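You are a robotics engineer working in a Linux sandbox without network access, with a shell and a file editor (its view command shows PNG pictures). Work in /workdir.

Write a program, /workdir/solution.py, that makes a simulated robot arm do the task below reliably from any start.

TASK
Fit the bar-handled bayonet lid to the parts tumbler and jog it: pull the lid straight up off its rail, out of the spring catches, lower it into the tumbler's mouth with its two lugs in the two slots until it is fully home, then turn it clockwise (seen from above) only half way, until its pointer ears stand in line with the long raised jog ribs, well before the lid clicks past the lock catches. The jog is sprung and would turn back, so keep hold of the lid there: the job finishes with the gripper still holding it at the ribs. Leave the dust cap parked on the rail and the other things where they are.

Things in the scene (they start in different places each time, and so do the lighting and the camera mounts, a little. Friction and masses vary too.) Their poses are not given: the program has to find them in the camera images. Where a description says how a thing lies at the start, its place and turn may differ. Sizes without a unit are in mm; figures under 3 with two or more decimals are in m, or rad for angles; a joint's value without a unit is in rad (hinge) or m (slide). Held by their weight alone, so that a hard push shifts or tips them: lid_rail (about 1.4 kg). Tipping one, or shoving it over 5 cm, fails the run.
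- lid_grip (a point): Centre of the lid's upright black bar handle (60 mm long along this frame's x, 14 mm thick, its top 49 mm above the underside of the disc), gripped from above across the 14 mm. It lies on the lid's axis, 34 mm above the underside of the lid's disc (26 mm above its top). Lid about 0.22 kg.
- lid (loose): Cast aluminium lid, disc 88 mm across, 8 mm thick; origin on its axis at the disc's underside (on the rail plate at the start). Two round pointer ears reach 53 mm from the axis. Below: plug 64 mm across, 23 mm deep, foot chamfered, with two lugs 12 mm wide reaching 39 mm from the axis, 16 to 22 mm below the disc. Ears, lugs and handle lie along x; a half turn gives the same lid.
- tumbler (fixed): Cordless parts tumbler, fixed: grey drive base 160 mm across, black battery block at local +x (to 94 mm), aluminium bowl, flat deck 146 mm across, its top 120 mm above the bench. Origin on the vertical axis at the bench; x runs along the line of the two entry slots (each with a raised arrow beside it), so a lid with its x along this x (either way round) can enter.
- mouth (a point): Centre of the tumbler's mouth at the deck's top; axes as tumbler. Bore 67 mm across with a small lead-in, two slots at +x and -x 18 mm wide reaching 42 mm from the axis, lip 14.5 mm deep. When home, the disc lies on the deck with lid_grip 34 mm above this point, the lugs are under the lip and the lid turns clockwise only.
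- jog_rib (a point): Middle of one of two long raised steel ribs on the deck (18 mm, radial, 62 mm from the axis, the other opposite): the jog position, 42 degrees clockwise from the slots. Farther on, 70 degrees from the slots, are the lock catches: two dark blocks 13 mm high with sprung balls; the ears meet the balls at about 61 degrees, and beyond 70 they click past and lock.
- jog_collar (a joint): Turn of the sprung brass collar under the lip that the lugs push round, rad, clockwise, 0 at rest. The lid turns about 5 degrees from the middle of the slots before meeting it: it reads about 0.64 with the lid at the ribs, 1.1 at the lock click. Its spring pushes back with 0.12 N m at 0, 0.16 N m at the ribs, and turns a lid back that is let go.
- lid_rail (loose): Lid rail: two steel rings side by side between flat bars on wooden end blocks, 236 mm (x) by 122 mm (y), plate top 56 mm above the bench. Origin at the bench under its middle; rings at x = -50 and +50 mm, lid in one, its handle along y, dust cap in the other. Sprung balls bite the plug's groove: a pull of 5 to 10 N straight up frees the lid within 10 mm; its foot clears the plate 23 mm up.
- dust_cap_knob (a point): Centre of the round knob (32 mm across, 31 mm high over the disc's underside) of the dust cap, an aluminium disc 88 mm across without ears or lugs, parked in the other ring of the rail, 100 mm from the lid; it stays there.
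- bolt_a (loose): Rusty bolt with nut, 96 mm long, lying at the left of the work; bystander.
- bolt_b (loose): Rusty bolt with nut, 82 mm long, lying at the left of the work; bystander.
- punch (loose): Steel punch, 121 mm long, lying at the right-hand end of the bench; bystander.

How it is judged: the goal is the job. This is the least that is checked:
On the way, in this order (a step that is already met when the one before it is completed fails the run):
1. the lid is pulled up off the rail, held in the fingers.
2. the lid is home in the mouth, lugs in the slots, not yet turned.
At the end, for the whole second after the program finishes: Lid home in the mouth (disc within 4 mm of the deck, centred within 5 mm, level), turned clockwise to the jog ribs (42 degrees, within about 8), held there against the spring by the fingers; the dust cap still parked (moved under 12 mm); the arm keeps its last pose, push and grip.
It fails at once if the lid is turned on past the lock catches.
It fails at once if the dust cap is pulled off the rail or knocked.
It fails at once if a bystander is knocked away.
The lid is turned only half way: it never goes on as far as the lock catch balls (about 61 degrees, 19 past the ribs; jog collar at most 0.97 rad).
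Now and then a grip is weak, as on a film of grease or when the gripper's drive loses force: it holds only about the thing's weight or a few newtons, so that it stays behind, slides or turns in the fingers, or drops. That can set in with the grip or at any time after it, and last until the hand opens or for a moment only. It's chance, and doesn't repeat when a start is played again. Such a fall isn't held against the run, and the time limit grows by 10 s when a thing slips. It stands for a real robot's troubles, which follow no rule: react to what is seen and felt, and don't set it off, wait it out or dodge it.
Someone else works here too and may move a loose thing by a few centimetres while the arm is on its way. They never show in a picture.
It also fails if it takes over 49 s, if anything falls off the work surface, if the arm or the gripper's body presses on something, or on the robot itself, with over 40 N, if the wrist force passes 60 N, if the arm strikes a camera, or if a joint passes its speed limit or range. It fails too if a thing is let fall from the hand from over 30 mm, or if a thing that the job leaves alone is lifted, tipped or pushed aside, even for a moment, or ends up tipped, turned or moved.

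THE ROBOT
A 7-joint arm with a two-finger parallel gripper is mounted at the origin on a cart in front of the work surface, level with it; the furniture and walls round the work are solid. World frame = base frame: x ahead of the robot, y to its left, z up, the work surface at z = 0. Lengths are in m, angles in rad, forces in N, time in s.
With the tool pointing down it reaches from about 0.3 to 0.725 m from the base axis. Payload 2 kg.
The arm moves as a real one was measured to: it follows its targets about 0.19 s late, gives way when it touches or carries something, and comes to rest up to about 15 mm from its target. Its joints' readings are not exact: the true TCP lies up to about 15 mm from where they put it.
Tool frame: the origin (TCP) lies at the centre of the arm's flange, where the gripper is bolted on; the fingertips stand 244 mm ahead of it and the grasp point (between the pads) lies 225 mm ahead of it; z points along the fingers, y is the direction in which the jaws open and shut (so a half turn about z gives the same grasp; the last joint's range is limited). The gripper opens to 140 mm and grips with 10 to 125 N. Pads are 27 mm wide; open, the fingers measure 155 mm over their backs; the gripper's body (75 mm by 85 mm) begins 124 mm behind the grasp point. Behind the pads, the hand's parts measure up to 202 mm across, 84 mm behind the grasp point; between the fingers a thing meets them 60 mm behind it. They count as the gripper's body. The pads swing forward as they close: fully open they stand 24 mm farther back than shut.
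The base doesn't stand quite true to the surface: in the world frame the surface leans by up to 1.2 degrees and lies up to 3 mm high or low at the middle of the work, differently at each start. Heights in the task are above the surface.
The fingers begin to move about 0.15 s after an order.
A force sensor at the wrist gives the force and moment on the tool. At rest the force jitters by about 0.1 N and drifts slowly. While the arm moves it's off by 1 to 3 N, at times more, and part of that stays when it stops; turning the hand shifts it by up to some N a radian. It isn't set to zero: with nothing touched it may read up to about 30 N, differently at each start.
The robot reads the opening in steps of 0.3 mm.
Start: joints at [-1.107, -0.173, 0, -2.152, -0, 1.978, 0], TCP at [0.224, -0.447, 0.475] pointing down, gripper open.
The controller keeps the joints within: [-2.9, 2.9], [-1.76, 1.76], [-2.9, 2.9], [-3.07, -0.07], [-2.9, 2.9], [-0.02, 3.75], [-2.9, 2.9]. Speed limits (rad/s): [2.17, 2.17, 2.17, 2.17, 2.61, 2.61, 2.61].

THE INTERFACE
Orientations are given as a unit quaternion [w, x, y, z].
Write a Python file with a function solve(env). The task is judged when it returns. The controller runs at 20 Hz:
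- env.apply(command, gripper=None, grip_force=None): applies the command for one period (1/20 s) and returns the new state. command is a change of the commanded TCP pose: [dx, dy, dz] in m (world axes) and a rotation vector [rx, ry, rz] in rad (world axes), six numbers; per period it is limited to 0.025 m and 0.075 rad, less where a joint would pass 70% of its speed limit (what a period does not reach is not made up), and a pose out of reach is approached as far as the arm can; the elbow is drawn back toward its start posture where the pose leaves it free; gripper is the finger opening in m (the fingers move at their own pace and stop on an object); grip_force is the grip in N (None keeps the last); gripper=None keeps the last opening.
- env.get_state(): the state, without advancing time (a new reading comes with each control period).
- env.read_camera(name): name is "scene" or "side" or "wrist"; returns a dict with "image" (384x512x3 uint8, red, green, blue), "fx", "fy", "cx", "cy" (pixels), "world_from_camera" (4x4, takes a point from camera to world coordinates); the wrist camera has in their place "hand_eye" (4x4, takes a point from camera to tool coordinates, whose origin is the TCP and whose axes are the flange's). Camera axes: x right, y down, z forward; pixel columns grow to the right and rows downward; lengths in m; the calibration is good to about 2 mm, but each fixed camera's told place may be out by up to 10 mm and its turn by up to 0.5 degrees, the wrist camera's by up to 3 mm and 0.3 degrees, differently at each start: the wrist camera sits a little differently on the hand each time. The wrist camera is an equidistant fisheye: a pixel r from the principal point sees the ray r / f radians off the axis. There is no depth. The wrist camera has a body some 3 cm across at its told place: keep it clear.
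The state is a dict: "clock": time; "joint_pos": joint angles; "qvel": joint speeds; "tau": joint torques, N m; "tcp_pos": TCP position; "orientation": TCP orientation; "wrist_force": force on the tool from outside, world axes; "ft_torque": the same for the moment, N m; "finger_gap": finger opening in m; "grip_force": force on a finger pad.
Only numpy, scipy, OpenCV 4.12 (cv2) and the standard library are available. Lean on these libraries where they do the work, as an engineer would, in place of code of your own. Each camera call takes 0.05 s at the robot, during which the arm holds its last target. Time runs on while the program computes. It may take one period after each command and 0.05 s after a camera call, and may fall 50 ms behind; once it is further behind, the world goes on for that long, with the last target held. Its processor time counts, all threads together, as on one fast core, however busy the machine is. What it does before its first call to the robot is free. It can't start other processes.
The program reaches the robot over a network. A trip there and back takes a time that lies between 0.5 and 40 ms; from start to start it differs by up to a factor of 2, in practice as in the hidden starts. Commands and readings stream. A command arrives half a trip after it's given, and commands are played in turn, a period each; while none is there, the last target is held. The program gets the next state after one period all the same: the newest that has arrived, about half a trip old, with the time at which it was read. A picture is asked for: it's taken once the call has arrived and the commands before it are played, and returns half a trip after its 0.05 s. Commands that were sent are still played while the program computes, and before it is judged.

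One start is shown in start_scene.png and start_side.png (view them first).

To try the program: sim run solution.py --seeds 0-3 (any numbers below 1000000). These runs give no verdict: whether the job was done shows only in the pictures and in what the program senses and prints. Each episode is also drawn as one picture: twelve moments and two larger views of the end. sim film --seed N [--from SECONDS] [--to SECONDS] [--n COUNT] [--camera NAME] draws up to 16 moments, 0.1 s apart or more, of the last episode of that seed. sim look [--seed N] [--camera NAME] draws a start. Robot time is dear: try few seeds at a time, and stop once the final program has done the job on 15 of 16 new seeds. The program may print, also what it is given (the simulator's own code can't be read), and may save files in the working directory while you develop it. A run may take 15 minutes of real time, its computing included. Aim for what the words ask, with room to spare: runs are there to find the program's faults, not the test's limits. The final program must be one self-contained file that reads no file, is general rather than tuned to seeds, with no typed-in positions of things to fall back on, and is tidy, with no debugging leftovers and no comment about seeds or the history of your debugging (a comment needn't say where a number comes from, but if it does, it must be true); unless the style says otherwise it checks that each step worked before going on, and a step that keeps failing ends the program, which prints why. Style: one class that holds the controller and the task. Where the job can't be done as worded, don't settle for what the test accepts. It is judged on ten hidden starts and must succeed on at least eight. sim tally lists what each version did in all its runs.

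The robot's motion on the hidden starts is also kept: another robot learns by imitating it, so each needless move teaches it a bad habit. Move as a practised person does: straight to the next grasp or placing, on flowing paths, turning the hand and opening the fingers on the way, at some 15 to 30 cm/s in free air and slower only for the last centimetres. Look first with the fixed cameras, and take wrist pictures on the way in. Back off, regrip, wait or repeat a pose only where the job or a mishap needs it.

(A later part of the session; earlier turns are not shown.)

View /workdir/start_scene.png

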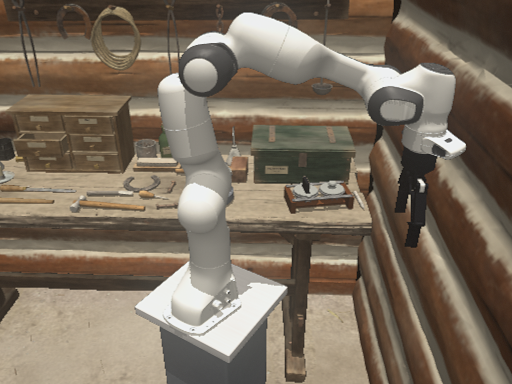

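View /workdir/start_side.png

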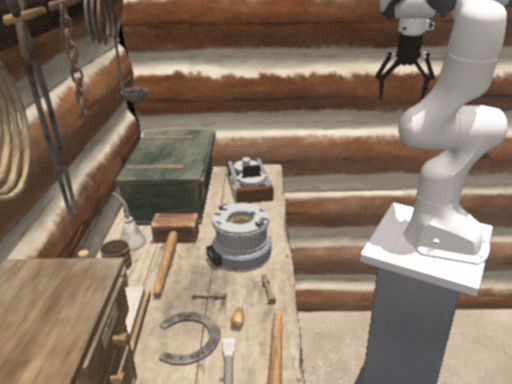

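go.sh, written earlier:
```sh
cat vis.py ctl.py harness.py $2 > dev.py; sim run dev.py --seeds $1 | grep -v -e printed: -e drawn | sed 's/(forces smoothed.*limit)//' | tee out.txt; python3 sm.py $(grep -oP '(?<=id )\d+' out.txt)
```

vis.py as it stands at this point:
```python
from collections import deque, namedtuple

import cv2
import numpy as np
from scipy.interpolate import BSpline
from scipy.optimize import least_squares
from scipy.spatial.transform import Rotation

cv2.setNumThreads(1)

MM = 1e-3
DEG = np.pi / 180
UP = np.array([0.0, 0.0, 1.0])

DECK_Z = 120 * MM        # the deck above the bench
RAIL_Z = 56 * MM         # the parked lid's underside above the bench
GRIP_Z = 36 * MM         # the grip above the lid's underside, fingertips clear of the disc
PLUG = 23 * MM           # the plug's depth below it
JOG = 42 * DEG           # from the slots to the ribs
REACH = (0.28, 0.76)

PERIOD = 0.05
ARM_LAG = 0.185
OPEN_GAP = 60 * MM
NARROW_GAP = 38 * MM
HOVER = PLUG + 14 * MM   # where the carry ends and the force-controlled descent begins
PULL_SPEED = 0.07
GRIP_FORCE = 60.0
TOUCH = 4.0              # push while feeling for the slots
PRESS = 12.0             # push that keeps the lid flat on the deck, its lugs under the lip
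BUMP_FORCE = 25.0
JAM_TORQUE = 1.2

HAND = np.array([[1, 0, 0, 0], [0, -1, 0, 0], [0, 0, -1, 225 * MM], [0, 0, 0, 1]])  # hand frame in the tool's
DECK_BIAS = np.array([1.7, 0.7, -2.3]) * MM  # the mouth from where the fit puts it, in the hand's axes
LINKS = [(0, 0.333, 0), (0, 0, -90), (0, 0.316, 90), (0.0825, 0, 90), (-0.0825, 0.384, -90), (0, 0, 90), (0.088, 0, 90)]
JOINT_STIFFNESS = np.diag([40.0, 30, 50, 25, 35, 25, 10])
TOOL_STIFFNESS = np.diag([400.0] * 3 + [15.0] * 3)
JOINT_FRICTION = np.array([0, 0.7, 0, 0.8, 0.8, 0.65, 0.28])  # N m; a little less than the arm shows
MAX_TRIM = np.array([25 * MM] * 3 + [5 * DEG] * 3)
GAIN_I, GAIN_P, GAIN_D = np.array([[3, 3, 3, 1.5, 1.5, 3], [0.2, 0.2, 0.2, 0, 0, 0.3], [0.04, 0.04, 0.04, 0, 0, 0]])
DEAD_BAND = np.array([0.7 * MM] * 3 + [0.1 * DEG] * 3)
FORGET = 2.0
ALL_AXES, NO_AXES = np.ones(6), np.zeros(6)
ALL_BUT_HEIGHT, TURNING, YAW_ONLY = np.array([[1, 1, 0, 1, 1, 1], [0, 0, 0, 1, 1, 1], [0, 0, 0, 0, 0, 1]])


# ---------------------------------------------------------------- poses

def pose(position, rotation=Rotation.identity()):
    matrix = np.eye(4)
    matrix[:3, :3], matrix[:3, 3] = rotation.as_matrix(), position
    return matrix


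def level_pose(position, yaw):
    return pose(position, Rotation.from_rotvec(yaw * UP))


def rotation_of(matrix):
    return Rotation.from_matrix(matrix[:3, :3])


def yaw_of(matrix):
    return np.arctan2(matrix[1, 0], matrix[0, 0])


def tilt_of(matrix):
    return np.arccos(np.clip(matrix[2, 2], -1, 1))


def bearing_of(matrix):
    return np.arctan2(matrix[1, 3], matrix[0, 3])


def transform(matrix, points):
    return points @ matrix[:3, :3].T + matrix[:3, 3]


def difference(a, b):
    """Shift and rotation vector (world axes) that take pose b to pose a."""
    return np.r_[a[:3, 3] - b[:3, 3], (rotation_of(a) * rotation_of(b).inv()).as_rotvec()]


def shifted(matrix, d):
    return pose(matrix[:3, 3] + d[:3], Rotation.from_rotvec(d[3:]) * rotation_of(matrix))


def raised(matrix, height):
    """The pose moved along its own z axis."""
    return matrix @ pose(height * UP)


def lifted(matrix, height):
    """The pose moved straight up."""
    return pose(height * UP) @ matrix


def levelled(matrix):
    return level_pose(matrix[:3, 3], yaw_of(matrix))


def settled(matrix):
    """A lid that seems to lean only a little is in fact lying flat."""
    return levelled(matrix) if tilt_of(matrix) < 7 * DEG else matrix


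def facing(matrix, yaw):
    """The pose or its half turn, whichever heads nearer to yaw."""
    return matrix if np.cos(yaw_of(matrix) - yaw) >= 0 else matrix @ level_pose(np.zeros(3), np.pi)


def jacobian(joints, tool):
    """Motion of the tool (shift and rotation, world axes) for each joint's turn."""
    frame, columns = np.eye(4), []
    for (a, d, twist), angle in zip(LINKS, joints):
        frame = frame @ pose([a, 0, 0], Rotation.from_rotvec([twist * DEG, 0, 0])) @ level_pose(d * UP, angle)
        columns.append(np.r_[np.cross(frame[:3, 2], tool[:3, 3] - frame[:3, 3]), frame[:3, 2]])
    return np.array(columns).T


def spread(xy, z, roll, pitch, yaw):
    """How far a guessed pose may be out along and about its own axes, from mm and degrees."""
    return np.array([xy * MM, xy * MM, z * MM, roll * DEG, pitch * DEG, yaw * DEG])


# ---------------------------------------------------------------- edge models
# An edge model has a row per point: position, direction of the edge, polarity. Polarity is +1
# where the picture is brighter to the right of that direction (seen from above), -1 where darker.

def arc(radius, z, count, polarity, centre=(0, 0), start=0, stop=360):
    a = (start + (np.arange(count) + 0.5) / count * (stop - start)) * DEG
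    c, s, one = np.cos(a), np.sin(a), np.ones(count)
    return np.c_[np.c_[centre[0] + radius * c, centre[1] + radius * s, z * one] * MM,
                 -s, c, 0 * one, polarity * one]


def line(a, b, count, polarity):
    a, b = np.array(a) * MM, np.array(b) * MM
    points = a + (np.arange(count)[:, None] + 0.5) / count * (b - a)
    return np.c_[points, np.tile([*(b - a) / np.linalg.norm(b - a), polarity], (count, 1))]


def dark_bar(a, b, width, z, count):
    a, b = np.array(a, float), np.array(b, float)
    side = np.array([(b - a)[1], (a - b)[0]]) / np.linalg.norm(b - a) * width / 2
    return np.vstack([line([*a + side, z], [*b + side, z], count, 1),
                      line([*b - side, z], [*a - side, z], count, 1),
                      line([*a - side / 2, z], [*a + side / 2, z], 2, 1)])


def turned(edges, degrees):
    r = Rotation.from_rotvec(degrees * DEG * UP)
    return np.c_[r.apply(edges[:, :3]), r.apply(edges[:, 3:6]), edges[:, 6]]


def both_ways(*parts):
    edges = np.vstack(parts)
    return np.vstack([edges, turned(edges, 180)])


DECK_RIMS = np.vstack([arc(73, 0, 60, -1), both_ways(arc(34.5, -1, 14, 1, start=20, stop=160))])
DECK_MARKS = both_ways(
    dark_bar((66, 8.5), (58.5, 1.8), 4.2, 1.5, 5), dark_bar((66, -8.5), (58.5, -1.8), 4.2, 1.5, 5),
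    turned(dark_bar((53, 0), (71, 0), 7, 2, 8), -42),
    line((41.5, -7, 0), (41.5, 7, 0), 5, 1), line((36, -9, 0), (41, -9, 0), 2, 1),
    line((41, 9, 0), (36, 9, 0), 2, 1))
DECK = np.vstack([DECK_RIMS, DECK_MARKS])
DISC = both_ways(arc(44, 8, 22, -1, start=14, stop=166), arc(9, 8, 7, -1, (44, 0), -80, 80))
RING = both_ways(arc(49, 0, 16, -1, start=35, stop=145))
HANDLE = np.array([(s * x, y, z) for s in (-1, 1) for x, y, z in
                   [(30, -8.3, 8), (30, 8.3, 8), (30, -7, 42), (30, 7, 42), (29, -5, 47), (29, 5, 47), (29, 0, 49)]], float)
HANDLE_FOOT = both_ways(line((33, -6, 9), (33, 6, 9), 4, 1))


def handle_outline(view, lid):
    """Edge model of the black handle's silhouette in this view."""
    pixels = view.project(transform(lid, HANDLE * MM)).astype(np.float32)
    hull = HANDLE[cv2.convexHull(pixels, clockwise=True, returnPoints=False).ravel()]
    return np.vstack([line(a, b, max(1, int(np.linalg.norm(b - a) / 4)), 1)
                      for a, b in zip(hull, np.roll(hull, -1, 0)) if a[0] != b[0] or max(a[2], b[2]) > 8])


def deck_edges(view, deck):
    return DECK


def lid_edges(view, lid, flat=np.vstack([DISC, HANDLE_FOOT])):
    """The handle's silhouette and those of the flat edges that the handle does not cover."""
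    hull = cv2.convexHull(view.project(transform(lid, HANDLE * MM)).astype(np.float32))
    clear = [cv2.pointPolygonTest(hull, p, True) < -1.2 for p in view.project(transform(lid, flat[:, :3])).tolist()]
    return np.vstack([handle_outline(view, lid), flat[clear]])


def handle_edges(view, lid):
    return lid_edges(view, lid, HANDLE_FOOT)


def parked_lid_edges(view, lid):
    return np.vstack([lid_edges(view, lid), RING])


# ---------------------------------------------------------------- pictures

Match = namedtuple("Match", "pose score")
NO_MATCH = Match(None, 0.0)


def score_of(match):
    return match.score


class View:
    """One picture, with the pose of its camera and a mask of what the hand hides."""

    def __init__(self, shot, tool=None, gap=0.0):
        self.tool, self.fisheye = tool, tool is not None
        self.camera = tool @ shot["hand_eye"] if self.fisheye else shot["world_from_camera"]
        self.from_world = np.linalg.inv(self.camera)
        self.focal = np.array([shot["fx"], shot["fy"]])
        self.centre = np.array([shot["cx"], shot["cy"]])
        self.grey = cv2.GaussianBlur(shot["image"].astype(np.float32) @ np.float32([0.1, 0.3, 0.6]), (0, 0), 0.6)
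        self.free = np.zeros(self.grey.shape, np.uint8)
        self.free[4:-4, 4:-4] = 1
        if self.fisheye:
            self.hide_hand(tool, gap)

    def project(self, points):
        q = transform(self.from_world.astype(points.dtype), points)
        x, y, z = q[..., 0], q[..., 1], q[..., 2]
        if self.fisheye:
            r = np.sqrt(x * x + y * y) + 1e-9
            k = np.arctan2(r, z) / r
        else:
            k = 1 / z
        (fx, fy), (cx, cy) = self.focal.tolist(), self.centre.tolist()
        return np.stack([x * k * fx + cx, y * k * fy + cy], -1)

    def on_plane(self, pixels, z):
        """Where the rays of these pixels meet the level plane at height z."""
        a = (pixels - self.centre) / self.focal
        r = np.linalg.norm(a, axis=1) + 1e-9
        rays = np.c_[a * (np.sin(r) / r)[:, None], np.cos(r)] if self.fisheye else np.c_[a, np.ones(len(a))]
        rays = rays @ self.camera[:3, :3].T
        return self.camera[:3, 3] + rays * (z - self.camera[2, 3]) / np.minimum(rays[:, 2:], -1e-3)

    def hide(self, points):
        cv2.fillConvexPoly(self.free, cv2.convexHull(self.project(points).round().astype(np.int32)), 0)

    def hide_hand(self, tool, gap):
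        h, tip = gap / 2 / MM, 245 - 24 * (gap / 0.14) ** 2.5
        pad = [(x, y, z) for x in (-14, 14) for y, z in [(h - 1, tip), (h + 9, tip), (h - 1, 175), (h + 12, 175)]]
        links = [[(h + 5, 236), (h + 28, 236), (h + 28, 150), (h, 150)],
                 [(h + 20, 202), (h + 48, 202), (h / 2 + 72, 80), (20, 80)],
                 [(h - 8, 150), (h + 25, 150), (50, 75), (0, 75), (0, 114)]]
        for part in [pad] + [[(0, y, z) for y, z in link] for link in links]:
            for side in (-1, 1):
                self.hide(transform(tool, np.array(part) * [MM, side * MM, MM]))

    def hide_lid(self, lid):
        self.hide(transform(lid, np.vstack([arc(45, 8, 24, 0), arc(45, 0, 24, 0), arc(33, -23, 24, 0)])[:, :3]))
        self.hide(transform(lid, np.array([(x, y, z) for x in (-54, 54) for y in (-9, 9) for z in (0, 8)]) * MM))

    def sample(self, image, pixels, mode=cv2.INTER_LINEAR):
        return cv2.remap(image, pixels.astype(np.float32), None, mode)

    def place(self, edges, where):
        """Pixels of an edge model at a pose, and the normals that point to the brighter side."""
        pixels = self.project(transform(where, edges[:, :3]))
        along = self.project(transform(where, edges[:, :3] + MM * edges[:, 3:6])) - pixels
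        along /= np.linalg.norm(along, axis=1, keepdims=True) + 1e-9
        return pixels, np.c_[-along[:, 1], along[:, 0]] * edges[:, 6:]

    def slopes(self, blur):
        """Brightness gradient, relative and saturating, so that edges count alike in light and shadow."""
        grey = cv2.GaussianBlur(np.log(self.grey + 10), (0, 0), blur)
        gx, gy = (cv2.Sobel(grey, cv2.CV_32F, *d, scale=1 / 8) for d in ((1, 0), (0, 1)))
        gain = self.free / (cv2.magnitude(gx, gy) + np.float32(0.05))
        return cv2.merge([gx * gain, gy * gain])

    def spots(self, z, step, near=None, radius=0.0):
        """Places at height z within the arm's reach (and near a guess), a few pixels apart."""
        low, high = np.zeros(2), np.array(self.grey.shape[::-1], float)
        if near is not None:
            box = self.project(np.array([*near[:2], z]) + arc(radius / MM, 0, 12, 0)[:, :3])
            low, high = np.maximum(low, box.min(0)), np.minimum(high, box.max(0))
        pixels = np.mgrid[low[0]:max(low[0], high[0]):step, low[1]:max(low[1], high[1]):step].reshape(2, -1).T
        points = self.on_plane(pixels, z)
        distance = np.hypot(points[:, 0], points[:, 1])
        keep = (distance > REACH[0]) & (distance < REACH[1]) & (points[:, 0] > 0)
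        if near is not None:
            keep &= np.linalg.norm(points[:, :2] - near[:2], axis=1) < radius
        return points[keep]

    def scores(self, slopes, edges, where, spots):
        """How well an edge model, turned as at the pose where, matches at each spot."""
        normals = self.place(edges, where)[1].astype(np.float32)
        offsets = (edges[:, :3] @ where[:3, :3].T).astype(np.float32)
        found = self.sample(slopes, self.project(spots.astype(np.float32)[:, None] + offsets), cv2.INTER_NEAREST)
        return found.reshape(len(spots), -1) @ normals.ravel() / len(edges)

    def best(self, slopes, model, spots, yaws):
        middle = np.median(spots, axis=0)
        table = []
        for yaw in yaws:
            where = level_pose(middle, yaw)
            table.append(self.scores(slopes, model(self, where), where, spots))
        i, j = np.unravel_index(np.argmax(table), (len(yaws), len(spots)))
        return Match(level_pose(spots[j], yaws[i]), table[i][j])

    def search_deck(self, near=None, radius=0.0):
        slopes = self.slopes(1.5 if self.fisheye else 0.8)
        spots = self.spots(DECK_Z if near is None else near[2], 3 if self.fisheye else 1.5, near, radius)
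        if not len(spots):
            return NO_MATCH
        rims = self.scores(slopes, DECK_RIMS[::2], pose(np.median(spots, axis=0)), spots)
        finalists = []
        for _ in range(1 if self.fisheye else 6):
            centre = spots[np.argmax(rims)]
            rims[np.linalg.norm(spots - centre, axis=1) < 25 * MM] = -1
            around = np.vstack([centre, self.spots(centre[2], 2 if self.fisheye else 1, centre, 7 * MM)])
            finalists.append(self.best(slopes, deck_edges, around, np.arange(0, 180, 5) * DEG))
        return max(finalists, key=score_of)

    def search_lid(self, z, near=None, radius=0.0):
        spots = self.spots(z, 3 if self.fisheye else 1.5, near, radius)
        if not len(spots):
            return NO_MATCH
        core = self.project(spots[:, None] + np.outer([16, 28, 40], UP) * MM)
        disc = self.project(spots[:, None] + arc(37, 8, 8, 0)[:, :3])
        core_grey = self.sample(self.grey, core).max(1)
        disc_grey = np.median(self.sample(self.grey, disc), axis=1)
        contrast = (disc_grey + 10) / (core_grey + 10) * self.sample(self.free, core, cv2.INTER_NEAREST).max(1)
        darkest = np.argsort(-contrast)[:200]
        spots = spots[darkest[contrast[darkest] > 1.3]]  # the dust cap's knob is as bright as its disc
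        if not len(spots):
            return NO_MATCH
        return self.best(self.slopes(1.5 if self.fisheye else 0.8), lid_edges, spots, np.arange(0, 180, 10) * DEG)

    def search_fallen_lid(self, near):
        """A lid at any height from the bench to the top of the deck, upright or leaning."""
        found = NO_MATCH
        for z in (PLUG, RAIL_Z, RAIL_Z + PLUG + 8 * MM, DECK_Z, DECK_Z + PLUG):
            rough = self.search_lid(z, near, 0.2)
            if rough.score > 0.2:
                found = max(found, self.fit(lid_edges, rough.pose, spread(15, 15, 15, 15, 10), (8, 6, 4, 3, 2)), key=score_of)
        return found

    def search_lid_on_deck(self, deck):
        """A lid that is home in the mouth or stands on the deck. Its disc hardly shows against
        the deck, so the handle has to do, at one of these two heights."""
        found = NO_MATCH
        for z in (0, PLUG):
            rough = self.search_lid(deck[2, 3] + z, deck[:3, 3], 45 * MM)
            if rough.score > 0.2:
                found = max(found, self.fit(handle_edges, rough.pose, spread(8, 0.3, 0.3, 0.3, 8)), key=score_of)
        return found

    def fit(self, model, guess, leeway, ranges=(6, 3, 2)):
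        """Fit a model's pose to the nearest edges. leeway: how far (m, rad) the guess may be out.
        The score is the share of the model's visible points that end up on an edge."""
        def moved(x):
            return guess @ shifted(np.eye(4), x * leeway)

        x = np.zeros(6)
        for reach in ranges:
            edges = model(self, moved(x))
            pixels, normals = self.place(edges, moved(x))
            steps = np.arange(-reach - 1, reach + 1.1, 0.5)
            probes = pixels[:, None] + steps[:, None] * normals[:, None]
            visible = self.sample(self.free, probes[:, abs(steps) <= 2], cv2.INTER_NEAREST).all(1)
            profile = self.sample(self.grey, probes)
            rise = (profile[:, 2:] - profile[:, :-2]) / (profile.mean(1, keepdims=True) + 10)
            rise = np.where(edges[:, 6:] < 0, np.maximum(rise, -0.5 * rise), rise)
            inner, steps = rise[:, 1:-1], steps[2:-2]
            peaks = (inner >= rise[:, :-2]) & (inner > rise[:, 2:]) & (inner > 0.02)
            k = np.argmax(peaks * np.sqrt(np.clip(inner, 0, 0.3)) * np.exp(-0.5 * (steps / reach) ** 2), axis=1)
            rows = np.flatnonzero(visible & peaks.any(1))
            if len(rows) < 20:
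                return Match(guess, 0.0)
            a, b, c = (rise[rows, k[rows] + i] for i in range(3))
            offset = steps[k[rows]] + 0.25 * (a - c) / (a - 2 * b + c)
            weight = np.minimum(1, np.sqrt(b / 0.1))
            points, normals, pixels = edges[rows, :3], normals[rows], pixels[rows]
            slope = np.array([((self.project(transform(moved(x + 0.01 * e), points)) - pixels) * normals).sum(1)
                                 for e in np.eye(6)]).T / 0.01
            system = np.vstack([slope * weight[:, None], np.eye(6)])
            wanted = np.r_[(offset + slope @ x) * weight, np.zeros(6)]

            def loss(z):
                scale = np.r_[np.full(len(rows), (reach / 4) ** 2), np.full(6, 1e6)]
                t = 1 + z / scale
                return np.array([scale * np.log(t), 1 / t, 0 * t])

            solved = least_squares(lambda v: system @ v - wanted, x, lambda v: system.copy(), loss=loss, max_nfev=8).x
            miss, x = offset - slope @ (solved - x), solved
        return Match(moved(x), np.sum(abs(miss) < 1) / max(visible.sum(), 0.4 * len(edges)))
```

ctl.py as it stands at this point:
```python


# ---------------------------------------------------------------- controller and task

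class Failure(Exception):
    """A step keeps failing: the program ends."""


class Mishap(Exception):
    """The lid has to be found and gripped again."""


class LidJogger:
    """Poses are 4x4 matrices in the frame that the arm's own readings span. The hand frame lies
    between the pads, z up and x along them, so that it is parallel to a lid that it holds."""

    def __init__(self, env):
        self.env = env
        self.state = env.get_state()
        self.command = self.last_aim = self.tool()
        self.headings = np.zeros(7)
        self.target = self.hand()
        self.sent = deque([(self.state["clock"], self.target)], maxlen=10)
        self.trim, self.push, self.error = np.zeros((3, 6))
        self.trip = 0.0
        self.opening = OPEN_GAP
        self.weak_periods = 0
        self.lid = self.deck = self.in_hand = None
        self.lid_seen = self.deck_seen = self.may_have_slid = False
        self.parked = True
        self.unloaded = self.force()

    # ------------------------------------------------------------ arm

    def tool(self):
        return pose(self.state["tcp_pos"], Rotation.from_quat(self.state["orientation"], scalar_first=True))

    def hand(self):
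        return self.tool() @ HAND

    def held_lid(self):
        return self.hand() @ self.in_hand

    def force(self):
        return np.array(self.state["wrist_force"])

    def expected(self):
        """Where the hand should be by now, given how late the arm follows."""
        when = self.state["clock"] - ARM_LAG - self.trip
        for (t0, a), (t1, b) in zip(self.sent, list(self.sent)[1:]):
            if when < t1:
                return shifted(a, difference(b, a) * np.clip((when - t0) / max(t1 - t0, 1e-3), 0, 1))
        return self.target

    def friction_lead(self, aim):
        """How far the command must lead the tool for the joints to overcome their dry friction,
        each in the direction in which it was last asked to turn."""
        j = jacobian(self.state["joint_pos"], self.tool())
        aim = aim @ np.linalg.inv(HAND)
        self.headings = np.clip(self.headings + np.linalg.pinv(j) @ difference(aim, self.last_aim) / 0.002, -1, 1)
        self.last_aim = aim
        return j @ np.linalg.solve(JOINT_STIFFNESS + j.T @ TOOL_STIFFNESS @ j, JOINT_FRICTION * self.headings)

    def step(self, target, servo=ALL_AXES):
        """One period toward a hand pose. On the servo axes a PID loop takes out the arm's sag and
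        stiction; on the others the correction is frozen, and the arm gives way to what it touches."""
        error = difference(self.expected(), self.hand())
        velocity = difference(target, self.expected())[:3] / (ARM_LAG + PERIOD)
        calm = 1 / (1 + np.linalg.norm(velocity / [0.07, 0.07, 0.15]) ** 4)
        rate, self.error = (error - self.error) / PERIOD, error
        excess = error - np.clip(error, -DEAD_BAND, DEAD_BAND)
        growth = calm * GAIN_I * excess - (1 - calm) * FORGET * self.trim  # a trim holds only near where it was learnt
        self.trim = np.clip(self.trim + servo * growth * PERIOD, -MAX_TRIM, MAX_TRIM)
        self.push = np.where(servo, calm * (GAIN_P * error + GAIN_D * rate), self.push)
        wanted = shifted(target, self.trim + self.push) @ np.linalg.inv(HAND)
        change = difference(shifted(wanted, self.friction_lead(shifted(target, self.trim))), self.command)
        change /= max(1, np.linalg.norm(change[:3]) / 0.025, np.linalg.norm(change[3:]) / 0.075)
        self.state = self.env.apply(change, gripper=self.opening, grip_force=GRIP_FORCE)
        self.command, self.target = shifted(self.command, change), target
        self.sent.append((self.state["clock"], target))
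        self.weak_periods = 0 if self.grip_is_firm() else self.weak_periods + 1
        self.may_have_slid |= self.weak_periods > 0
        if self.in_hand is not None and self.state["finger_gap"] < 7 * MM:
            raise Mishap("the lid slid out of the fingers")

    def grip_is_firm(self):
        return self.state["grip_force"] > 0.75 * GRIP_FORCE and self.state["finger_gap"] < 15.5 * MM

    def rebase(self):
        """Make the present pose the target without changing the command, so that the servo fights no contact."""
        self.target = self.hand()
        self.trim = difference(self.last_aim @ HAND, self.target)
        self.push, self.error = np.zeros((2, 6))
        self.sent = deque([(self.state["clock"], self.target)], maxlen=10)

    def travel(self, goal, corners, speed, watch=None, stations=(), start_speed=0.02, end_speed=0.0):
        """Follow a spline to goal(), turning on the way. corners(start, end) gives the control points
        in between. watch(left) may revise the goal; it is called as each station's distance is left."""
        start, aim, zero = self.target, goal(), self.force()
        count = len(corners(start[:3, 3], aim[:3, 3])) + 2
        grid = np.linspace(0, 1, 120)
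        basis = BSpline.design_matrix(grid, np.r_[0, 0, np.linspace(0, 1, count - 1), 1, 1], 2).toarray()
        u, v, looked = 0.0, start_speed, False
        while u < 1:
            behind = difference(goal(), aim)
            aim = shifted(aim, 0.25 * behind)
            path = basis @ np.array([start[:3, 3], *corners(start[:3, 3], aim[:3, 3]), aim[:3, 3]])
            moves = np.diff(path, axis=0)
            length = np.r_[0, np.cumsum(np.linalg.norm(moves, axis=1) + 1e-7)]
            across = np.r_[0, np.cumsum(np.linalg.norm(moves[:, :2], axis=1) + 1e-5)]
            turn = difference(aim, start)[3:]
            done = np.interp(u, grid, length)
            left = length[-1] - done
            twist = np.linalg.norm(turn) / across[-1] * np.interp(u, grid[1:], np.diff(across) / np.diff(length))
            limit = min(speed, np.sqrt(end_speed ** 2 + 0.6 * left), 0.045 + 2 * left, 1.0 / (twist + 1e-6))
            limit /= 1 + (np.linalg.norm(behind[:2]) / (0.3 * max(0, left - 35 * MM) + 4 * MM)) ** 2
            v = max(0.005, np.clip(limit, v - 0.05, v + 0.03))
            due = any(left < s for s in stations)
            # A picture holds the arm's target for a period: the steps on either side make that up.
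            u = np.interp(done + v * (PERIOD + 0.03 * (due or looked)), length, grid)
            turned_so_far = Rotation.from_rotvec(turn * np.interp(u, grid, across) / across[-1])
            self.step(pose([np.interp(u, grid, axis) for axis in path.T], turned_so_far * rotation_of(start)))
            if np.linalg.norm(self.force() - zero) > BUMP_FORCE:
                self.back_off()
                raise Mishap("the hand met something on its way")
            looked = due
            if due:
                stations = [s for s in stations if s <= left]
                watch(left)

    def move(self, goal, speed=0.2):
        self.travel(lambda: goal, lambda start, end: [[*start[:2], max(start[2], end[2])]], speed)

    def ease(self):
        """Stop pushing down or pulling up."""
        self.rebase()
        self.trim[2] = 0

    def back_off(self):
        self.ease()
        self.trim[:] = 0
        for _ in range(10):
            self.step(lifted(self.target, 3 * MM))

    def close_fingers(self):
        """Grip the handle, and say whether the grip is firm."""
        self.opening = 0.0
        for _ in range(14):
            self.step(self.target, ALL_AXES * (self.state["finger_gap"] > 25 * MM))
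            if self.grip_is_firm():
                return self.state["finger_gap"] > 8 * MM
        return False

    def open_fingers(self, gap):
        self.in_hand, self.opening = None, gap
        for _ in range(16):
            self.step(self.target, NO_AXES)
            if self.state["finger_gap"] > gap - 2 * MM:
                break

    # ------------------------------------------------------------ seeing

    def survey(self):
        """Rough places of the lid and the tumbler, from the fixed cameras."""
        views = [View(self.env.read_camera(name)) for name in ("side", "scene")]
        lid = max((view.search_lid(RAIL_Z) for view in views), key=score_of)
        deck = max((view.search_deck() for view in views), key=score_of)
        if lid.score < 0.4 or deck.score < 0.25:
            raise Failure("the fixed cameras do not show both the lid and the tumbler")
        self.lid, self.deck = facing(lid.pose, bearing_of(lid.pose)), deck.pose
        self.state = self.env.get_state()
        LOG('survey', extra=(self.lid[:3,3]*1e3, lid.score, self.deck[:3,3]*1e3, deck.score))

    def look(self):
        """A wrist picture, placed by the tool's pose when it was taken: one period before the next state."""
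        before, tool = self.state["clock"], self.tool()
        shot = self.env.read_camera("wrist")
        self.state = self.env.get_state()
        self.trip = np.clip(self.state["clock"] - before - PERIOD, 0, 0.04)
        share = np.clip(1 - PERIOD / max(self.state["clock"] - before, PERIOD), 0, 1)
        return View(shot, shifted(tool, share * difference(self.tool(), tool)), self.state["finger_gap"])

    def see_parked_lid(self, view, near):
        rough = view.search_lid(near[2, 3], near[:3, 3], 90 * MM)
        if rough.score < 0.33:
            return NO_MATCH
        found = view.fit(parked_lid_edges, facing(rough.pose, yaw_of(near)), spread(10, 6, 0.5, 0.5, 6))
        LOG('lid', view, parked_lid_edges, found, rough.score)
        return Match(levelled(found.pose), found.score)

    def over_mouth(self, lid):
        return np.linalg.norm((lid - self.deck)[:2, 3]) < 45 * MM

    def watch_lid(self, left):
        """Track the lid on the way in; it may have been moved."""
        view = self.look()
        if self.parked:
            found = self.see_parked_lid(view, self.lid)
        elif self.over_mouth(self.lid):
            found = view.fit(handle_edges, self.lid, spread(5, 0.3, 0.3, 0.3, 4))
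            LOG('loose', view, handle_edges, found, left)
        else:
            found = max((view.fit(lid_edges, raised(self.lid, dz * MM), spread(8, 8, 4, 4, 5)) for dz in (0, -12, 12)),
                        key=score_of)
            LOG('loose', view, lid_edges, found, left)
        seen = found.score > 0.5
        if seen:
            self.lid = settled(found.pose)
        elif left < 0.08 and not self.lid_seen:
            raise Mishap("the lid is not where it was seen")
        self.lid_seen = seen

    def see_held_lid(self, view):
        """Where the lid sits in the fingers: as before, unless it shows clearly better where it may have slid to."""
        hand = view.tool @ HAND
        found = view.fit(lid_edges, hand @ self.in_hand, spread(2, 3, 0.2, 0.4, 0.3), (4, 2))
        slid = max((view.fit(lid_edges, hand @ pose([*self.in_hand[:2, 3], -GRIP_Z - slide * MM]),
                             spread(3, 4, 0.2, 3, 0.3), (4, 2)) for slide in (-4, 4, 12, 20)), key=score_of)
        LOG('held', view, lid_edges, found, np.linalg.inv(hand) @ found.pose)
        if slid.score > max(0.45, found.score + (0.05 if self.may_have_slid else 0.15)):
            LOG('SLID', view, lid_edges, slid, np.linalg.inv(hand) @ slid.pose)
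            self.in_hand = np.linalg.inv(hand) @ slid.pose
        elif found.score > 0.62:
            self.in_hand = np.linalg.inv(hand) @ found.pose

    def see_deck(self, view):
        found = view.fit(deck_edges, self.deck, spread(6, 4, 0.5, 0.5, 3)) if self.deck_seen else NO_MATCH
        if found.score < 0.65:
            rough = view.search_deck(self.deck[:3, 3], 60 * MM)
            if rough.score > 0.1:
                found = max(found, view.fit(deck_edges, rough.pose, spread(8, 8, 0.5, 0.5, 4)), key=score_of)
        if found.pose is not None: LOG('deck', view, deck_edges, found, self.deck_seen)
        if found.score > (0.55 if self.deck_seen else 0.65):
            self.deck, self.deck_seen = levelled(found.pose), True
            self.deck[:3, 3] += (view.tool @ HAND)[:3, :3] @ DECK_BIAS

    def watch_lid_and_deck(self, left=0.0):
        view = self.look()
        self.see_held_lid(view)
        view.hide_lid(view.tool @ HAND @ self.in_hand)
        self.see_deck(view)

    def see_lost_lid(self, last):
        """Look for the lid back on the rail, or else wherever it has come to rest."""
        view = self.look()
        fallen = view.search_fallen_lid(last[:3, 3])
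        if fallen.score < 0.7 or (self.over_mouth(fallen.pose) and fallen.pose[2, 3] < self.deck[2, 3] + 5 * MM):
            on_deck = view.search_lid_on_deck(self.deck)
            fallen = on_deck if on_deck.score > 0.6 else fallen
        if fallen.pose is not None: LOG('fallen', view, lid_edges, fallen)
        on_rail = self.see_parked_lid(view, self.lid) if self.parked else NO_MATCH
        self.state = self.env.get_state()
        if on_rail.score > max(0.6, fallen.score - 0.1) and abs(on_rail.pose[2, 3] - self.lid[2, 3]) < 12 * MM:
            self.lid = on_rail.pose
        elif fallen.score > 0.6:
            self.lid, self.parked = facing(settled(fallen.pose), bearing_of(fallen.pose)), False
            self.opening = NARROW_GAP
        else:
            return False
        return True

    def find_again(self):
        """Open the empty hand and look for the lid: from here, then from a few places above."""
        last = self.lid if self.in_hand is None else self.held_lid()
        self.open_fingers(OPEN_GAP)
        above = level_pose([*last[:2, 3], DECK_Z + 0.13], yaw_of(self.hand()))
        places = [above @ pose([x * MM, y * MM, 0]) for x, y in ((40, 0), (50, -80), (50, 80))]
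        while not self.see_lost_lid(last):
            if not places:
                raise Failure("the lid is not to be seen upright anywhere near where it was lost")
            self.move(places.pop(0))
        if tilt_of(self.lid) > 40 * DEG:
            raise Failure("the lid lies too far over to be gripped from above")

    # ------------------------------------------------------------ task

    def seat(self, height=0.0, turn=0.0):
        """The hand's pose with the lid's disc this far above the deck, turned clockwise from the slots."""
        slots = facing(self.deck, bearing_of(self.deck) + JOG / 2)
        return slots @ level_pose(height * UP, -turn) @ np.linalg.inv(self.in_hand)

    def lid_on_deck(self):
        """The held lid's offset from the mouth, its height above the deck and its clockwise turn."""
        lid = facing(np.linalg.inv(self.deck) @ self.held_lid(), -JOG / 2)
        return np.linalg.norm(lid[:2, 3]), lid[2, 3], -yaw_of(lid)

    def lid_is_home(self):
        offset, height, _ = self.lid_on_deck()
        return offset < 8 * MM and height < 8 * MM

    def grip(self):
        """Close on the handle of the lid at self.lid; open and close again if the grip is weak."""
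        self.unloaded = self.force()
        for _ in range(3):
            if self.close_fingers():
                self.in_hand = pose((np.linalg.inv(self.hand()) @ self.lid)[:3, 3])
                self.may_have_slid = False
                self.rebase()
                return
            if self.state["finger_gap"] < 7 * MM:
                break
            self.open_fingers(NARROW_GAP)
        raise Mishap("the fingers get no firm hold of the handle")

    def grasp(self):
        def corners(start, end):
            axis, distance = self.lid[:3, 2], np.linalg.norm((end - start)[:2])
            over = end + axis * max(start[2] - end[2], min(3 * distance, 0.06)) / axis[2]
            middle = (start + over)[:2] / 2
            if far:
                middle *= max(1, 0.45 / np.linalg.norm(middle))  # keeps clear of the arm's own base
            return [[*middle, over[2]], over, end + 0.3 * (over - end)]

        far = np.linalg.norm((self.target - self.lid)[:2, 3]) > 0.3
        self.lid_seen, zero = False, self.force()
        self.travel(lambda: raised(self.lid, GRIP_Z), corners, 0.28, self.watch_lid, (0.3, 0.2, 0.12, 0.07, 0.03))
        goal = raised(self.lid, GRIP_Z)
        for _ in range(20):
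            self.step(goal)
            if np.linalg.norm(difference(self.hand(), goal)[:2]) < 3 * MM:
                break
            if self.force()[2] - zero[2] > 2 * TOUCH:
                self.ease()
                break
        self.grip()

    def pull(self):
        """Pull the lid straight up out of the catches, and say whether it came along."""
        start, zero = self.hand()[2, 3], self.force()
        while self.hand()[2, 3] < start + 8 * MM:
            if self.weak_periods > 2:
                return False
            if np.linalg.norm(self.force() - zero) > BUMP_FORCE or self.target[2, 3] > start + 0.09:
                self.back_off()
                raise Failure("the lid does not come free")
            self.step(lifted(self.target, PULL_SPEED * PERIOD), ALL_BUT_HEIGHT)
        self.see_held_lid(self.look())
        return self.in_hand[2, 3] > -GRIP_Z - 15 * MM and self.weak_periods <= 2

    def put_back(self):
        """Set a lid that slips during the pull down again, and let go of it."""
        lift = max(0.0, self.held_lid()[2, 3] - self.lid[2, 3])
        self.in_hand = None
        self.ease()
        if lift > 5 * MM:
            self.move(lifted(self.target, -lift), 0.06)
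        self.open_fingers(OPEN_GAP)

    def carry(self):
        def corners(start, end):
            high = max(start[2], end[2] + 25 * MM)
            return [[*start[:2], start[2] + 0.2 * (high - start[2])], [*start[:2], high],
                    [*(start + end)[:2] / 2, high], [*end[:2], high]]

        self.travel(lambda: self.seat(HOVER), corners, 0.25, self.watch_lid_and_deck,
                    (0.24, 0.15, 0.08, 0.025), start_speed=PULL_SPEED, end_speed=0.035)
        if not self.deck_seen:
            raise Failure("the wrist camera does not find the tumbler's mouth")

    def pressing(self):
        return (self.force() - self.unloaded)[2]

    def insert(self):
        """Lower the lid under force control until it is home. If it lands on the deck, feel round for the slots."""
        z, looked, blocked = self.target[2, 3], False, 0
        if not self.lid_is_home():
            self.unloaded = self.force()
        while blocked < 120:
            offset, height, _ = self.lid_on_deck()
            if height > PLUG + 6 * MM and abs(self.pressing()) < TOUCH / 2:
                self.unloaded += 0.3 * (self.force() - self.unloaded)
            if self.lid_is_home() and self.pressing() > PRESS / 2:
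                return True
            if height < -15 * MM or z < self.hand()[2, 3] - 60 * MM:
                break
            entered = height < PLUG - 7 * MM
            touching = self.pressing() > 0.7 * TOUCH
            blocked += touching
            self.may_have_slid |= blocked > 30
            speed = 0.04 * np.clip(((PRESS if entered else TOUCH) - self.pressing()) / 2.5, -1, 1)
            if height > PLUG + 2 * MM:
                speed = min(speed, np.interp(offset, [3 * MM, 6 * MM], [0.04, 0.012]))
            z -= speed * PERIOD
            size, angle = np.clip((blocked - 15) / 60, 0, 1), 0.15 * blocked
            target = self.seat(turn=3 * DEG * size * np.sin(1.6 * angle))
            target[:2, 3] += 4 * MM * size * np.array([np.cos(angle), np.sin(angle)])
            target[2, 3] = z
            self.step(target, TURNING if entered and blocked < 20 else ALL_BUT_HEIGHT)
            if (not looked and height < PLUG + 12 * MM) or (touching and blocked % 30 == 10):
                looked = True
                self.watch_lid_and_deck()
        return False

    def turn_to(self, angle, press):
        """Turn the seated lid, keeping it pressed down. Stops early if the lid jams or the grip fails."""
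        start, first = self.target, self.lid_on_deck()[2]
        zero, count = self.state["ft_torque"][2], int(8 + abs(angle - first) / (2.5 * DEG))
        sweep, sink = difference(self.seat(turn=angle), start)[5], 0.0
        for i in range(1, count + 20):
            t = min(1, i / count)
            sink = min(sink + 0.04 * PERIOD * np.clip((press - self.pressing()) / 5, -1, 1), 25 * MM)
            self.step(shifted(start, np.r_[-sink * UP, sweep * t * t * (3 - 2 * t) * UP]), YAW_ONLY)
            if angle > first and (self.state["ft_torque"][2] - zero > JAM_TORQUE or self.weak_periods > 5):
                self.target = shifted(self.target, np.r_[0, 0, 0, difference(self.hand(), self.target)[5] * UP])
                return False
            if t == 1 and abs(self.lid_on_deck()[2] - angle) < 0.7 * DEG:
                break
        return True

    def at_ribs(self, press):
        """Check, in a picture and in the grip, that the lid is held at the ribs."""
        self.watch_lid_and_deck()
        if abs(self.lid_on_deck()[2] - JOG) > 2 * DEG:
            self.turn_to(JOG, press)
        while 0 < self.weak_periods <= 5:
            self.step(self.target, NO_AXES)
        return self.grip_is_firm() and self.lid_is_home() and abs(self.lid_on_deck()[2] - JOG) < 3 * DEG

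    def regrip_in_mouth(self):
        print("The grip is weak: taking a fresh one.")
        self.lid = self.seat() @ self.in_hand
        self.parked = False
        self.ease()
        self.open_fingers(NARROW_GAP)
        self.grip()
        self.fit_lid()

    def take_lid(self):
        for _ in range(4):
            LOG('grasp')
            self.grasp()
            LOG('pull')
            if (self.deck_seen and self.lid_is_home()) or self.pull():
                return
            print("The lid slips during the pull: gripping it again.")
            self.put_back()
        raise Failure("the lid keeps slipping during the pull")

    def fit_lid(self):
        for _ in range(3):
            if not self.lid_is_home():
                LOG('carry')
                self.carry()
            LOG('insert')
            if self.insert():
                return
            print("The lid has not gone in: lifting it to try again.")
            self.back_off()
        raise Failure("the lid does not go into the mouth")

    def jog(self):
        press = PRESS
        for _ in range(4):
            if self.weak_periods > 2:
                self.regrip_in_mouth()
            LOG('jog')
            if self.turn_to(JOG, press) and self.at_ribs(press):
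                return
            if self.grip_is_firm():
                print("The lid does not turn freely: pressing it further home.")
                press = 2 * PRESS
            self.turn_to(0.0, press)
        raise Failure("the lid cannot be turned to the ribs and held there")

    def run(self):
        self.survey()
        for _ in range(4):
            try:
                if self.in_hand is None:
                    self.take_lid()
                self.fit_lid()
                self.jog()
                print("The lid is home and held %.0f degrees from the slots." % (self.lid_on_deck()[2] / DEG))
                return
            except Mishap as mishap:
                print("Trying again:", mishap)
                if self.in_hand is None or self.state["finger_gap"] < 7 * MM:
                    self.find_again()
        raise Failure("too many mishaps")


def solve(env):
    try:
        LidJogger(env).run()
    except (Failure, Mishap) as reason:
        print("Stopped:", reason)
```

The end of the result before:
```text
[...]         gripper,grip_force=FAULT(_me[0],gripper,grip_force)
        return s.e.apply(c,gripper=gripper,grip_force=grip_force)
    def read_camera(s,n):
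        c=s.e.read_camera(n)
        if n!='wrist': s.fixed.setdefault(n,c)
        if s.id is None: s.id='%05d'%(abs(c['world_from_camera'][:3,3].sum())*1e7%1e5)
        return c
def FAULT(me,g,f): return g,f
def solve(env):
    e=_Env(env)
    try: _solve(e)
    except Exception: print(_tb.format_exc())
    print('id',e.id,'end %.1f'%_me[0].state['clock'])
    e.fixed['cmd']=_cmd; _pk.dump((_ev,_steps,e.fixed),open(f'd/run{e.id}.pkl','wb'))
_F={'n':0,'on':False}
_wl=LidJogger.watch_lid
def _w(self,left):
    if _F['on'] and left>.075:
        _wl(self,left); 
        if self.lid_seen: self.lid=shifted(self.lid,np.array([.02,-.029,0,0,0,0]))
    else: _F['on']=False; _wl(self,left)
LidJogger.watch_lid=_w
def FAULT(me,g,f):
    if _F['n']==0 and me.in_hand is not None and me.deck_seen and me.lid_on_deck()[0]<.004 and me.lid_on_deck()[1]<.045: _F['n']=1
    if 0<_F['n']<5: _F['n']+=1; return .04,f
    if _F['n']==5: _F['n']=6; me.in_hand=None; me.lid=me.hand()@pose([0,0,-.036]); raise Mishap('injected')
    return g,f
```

```bash
cd /workdir && python3 - <<'E'
s=open('vis.py').read()
old=s[s.index("        found = NO_MATCH\n        for z in (0, PLUG):"):s.index("    def fit(self, model")]
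new='''        found = NO_MATCH
        for z in (0, PLUG):
            rough = self.search_lid(deck[2, 3] + z, deck[:3, 3], 45 * MM)
            if rough.score > 0.2:
                found = max(found, self.fit(handle_edges, rough.pose, spread(8, 0.3, 0.3, 0.3, 8)), key=score_of)
            if found.score > 0.6 and np.linalg.norm((found.pose - deck)[:2, 3]) < 6 * MM:
                break  # so well centred that it has dropped in
        return found

'''
s=s.replace(old,new)
s=s.replace('''            slope = np.array([((self.project(transform(moved(x + 0.01 * e), points)) - pixels) * normals).sum(1)
                                 for e''','''            slope = np.array([((self.project(transform(moved(x + 0.01 * e), points)) - pixels) * normals).sum(1)
                              for e''')
open('vis.py','w').write(s)
E
cat > build.py <<'E'
doc='''"""Fit the bayonet lid to the parts tumbler and hold it at the jog ribs.

The fixed cameras give rough places. Wrist pictures taken on the way refine them, by fitting edge
models of the lid and the deck. The lid is lowered and turned under force control, and gripped
afresh if it slips.
"""
'''
src=open('vis.py').read()+open('ctl.py').read()
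out=[l for l in src.split('\n') if 'LOG(' not in l]
open('solution.py','w').write(doc+'\n'.join(out))
E
python3 build.py; python3 -m pyflakes solution.py; awk 'length>120{print FILENAME":"NR": "length}' solution.py; wc -l solution.py
python3 - <<'E'
import ast,re
s=open('/workdir/solution.py').read(); t=ast.parse(s)
names=set()
for n in ast.walk(t):
    if isinstance(n,(ast.FunctionDef,ast.ClassDef)): names.add(n.name)
    if isinstance(n,ast.Name) and isinstance(n.ctx,ast.Store): names.add(n.id)
    if isinstance(n,ast.Attribute) and isinstance(n.ctx,ast.Store): names.add(n.attr)
print([n for n in names if len(re.findall(r'\b'+n+r'\b',s))<2])
E
bash go.sh 30-31 fault3.py
```

```text
solution.py:178: 124
solution.py:352: 126
878 solution.py
[]
seed 30: ran (12.13 s, 0.43 s of it while the program computed)
  peaks : {'wrist_N': 13.78, 'joint_speed': 0.32}
    Trying again: injected
    The lid is home and held 42 degrees from the slots.
    id 00844 end 10.8
seed 31: ran (18.54 s, 0.5 s of it while the program computed)
  peaks : {'wrist_N': 12.5, 'joint_speed': 0.4}
    Trying again: injected
    The lid slips during the pull: gripping it again.
    The lid slips during the pull: gripping it again.
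    The lid is home and held 43 degrees from the slots.
    id 43022 end 17.2
2 run
00844 t pull 9.0 carry 4.6 ins 9.0 jog 9.3 end 10.7 | hover err 3.5 entry err -1.0 Fz at entry -1.0 Mz 0.26 final [ 3.6 -0.7 -3.3] -41.8 inhand z -37 min lid s 0.75 deck s 0.90 slid 0 weak [7.5]
43022 t pull 13.5 carry 14.0 ins 14.6 jog 15.7 end 17.1 | hover err 2.2 entry err 1.2 Fz at entry 1.3 Mz 0.52 final [ 2.2 -1.4 -1.5] -42.5 inhand z -59 min lid s 0.78 deck s 0.91 slid 3 weak [8.4]
```

```bash
cd /workdir && python3 an.py 43022 2>&1 | head -80; sed -n '178p;352p' solution.py
```

```text
== 43022
0.31 --- survey (array([466.8, 323.6,  56.0]), np.float32(0.73869437), array([654.0, -47.1, 120.0]), np.float32(0.40876466))
0.31 --- grasp 
2.94 lid [482.0 329.9  59.8] yaw 21.4 tilt [-0.3  0.2] s 0.85 | 0.701431155204773
3.32 lid [483.0 329.1  61.7] yaw 21.0 tilt [-0.1  0.3] s 0.95 | 0.4669651389122009
3.64 lid [483.1 331.0  56.6] yaw 20.3 tilt [-0.2  0.2] s 0.75 | 0.5125904679298401
3.88 lid [482.0 331.8  56.2] yaw 20.2 tilt [-0.2  0.1] s 0.78 | 0.5713953375816345
4.15 lid [480.5 332.6  59.0] yaw 20.2 tilt [-0.2  0.3] s 0.82 | 0.5024322271347046
4.95 --- pull 
5.48 held [479.6 334.3  69.5] yaw 20.2 tilt [ 0.3 -0.0] s 0.71 | [ -2.0   2.7 -35.8] yaw 0.1 tilt [-0.0 -0.0]
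5.48 --- carry 
6.76 held [546.0 180.8 179.0] yaw 12.7 tilt [-0.1  0.4] s 0.86 | [ -2.2   2.4 -36.4] yaw 0.2 tilt [-0.1 -0.0]
6.76 deck [652.8 -60.7 133.5] yaw 28.0 tilt [-0.6 -0.0] s 0.90 | False
7.13 held [581.9 100.1 182.7] yaw 16.3 tilt [-0.1  0.5] s 0.82 | [ -2.1   2.6 -35.9] yaw 0.2 tilt [-0.1 -0.1]
7.13 deck [652.7 -63.3 133.3] yaw 28.4 tilt [-0.5  0.2] s 0.89 | True
7.47 held [612.9  23.3 188.4] yaw 23.5 tilt [-0.2  0.3] s 0.81 | [ -2.1   2.7 -37.0] yaw 0.3 tilt [-0.1 -0.1]
7.47 deck [653.5 -67.3 132.7] yaw 28.9 tilt [-0.3  0.0] s 0.86 | True
7.89 held [641.7 -41.6 183.1] yaw 27.5 tilt [-0.1  0.2] s 0.76 | [ -2.2   2.3 -35.2] yaw 0.3 tilt [-0.2 -0.1]
7.89 deck [652.2 -67.3 130.3] yaw 28.8 tilt [-0.1  0.0] s 0.93 | True
8.14 --- insert 
8.78 fallen [653.3 -66.2 151.0] yaw 29.9 tilt [ 0.1 -0.1] s 0.70 | None
9.04 --- grasp 
9.17 loose [651.0 -67.7 150.9] yaw 30.4 tilt [ 0.1 -0.1] s 0.69 | 0.015094682194393676
9.97 --- pull 
10.49 held [651.7 -66.7 162.5] yaw 30.4 tilt [ 0.1 -0.1] s 0.51 | [  1.2   0.2 -37.2] yaw 0.0 tilt [ 0.0 -0.0]
10.49 SLID [651.9 -64.9 139.0] yaw 30.4 tilt [-0.1 -0.2] s 0.77 | [  2.3   1.6 -60.7] yaw 0.0 tilt [-0.2 -0.0]
10.89 --- grasp 
11.03 loose [649.6 -70.9 150.9] yaw 29.7 tilt [ 0.1 -0.1] s 0.67 | 0.016881819954688102
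11.78 --- pull 
12.30 held [651.3 -70.6 161.5] yaw 30.0 tilt [0.2 0.0] s 0.45 | [  2.0  -0.3 -36.9] yaw 0.0 tilt [ 0.0 -0.0]
12.30 SLID [651.7 -69.5 146.3] yaw 29.9 tilt [0.8 0.4] s 0.67 | [  2.8   0.4 -52.1] yaw -0.1 tilt [0.8 0.0]
12.70 --- grasp 
12.83 loose [649.7 -71.2 150.9] yaw 29.3 tilt [ 0.1 -0.1] s 0.65 | 0.015616572780114121
13.48 --- pull 
14.01 held [652.4 -69.2 161.3] yaw 29.3 tilt [ 0.2 -0.0] s 0.53 | [  3.0   0.1 -36.9] yaw 0.1 tilt [ 0.0 -0.0]
14.01 --- carry 
14.13 held [652.8 -69.4 171.6] yaw 29.3 tilt [ 0.1 -0.0] s 0.55 | [  3.0  -0.1 -35.8] yaw 0.1 tilt [ 0.0 -0.0]
14.13 deck [651.9 -68.7 127.2] yaw 28.1 tilt [-0.1 -0.0] s 0.93 | True
14.32 held [653.4 -69.2 184.6] yaw 29.1 tilt [-0.1 -0.0] s 0.46 | [  2.5  -0.5 -34.3] yaw 0.0 tilt [ 0.0 -0.0]
14.32 SLID [654.5 -66.8 160.6] yaw 29.1 tilt [-0.8 -0.4] s 0.71 | [  4.5   1.2 -58.4] yaw 0.0 tilt [-0.8  0.0]
14.32 deck [652.3 -68.6 127.0] yaw 28.2 tilt [-0.0 -0.0] s 0.94 | True
14.62 --- insert 
14.74 held [654.9 -64.9 154.3] yaw 28.4 tilt [-0.3 -0.1] s 0.80 | [  5.3   1.5 -59.4] yaw 0.0 tilt [-0.8  0.0]
14.74 deck [652.1 -68.5 127.4] yaw 28.2 tilt [-0.0 -0.0] s 0.91 | True
15.69 --- jog 
17.18 held [655.3 -66.2 125.9] yaw -13.8 tilt [-0.2 -0.5] s 0.45 | [  5.5   1.4 -59.3] yaw 0.1 tilt [-0.8 -0.0]
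17.18 deck [652.6 -65.8 127.2] yaw 28.9 tilt [-0.1 -0.1] s 0.92 | True
                   [(30, -8.3, 8), (30, 8.3, 8), (30, -7, 42), (30, 7, 42), (29, -5, 47), (29, 5, 47), (29, 0, 49)]], float)
                found = max(found, self.fit(lid_edges, rough.pose, spread(15, 15, 15, 15, 10), (8, 6, 4, 3, 2)), key=score_of)
```

```bash
cd /workdir && python3 - <<'E'
s=open('ctl.py').read()
s=s.replace("(self.over_mouth(fallen.pose) and fallen.pose[2, 3] < self.deck[2, 3] + 5 * MM)","(self.over_mouth(fallen.pose) and tilt_of(fallen.pose) < 10 * DEG)")
open('ctl.py','w').write(s)
s=open('vis.py').read()
s=s.replace("""                found = max(found, self.fit(lid_edges, rough.pose, spread(15, 15, 15, 15, 10), (8, 6, 4, 3, 2)), key=score_of)
""","""                fine = self.fit(lid_edges, rough.pose, spread(15, 15, 15, 15, 10), (8, 6, 4, 3, 2))
                found = max(found, fine, key=score_of)
""")
s=s.replace("""HANDLE = np.array([(s * x, y, z) for s in (-1, 1) for x, y, z in
                   [(30, -8.3, 8), (30, 8.3, 8), (30, -7, 42), (30, 7, 42), (29, -5, 47), (29, 5, 47), (29, 0, 49)]], float)""",
"""HANDLE = np.array([(s * x, y, z) for s in (-1, 1) for x, y, z in
                   [(30, -8.3, 8), (30, 8.3, 8), (30, -7, 42), (30, 7, 42), (29, -5, 47), (29, 5, 47), (29, 0, 49)]])""")
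open('vis.py','w').write(s)
E
python3 build.py; awk 'length>120{print FILENAME":"NR": "length}' solution.py; bash go.sh 31 fault3.py; python3 an.py 43022 | tail -22
```

```text
seed 31: ran (17.0 s, 0.42 s of it while the program computed)
  peaks : {'wrist_N': 11.29, 'joint_speed': 0.4}
    Trying again: injected
    The lid slips during the pull: gripping it again.
    The lid is home and held 43 degrees from the slots.
    id 43022 end 15.7
1 run
43022 t pull 11.8 carry 12.3 ins 12.9 jog 14.2 end 15.6 | hover err 1.7 entry err 1.4 Fz at entry 0.7 Mz 0.48 final [ 2.8 -1.8 -3.5] -42.6 inhand z -62 min lid s 0.78 deck s 0.90 slid 2 weak [8.4]
8.78 fallen [653.3 -66.2 151.0] yaw 29.9 tilt [ 0.1 -0.1] s 0.70 | None
9.02 --- grasp 
9.14 loose [651.0 -67.7 150.9] yaw 30.3 tilt [ 0.1 -0.1] s 0.65 | 0.015094682194393676
9.94 --- pull 
10.47 held [651.5 -66.8 162.3] yaw 30.4 tilt [ 0.1 -0.1] s 0.47 | [  1.0   0.2 -37.4] yaw 0.1 tilt [ 0.0 -0.0]
10.47 SLID [651.9 -64.9 139.1] yaw 30.3 tilt [-0.0 -0.2] s 0.77 | [  2.3   1.6 -60.6] yaw 0.0 tilt [-0.1 -0.0]
10.87 --- grasp 
11.00 loose [649.3 -70.6 150.9] yaw 30.4 tilt [ 0.1 -0.1] s 0.67 | 0.01690175254660343
11.75 --- pull 
12.28 held [651.5 -70.1 162.9] yaw 30.7 tilt [0.2 0.2] s 0.62 | [  2.8  -0.1 -35.5] yaw 0.0 tilt [ 0.0 -0.0]
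12.28 --- carry 
12.41 held [652.3 -69.7 172.3] yaw 30.7 tilt [0.2 0.2] s 0.52 | [  3.1   0.0 -35.9] yaw 0.1 tilt [ 0.1 -0.0]
12.41 SLID [652.6 -67.7 148.0] yaw 30.7 tilt [0.4 0.4] s 0.75 | [  4.5   1.6 -60.2] yaw 0.0 tilt [0.4 0.0]
12.41 deck [651.8 -68.6 127.8] yaw 28.2 tilt [-0.0 -0.0] s 0.91 | True
12.58 held [652.7 -67.3 158.4] yaw 30.3 tilt [0.4 0.4] s 0.84 | [  4.8   1.8 -61.5] yaw 0.0 tilt [0.4 0.0]
12.58 deck [652.0 -68.9 127.5] yaw 28.1 tilt [-0.1 -0.0] s 0.91 | True
12.93 --- insert 
13.31 held [651.6 -68.7 156.5] yaw 28.1 tilt [0.2 0.2] s 0.88 | [  4.8   1.8 -61.9] yaw 0.1 tilt [0.3 0.0]
13.31 deck [652.0 -68.8 127.3] yaw 28.2 tilt [-0.0 -0.0] s 0.90 | True
14.21 --- jog 
15.69 held [655.8 -66.2 123.8] yaw -13.8 tilt [-0.2 -0.6] s 0.54 | [  4.9   1.5 -61.9] yaw 0.1 tilt [0.3 0.0]
15.69 deck [652.4 -65.6 127.2] yaw 29.0 tilt [-0.1 -0.0] s 0.92 | True
```

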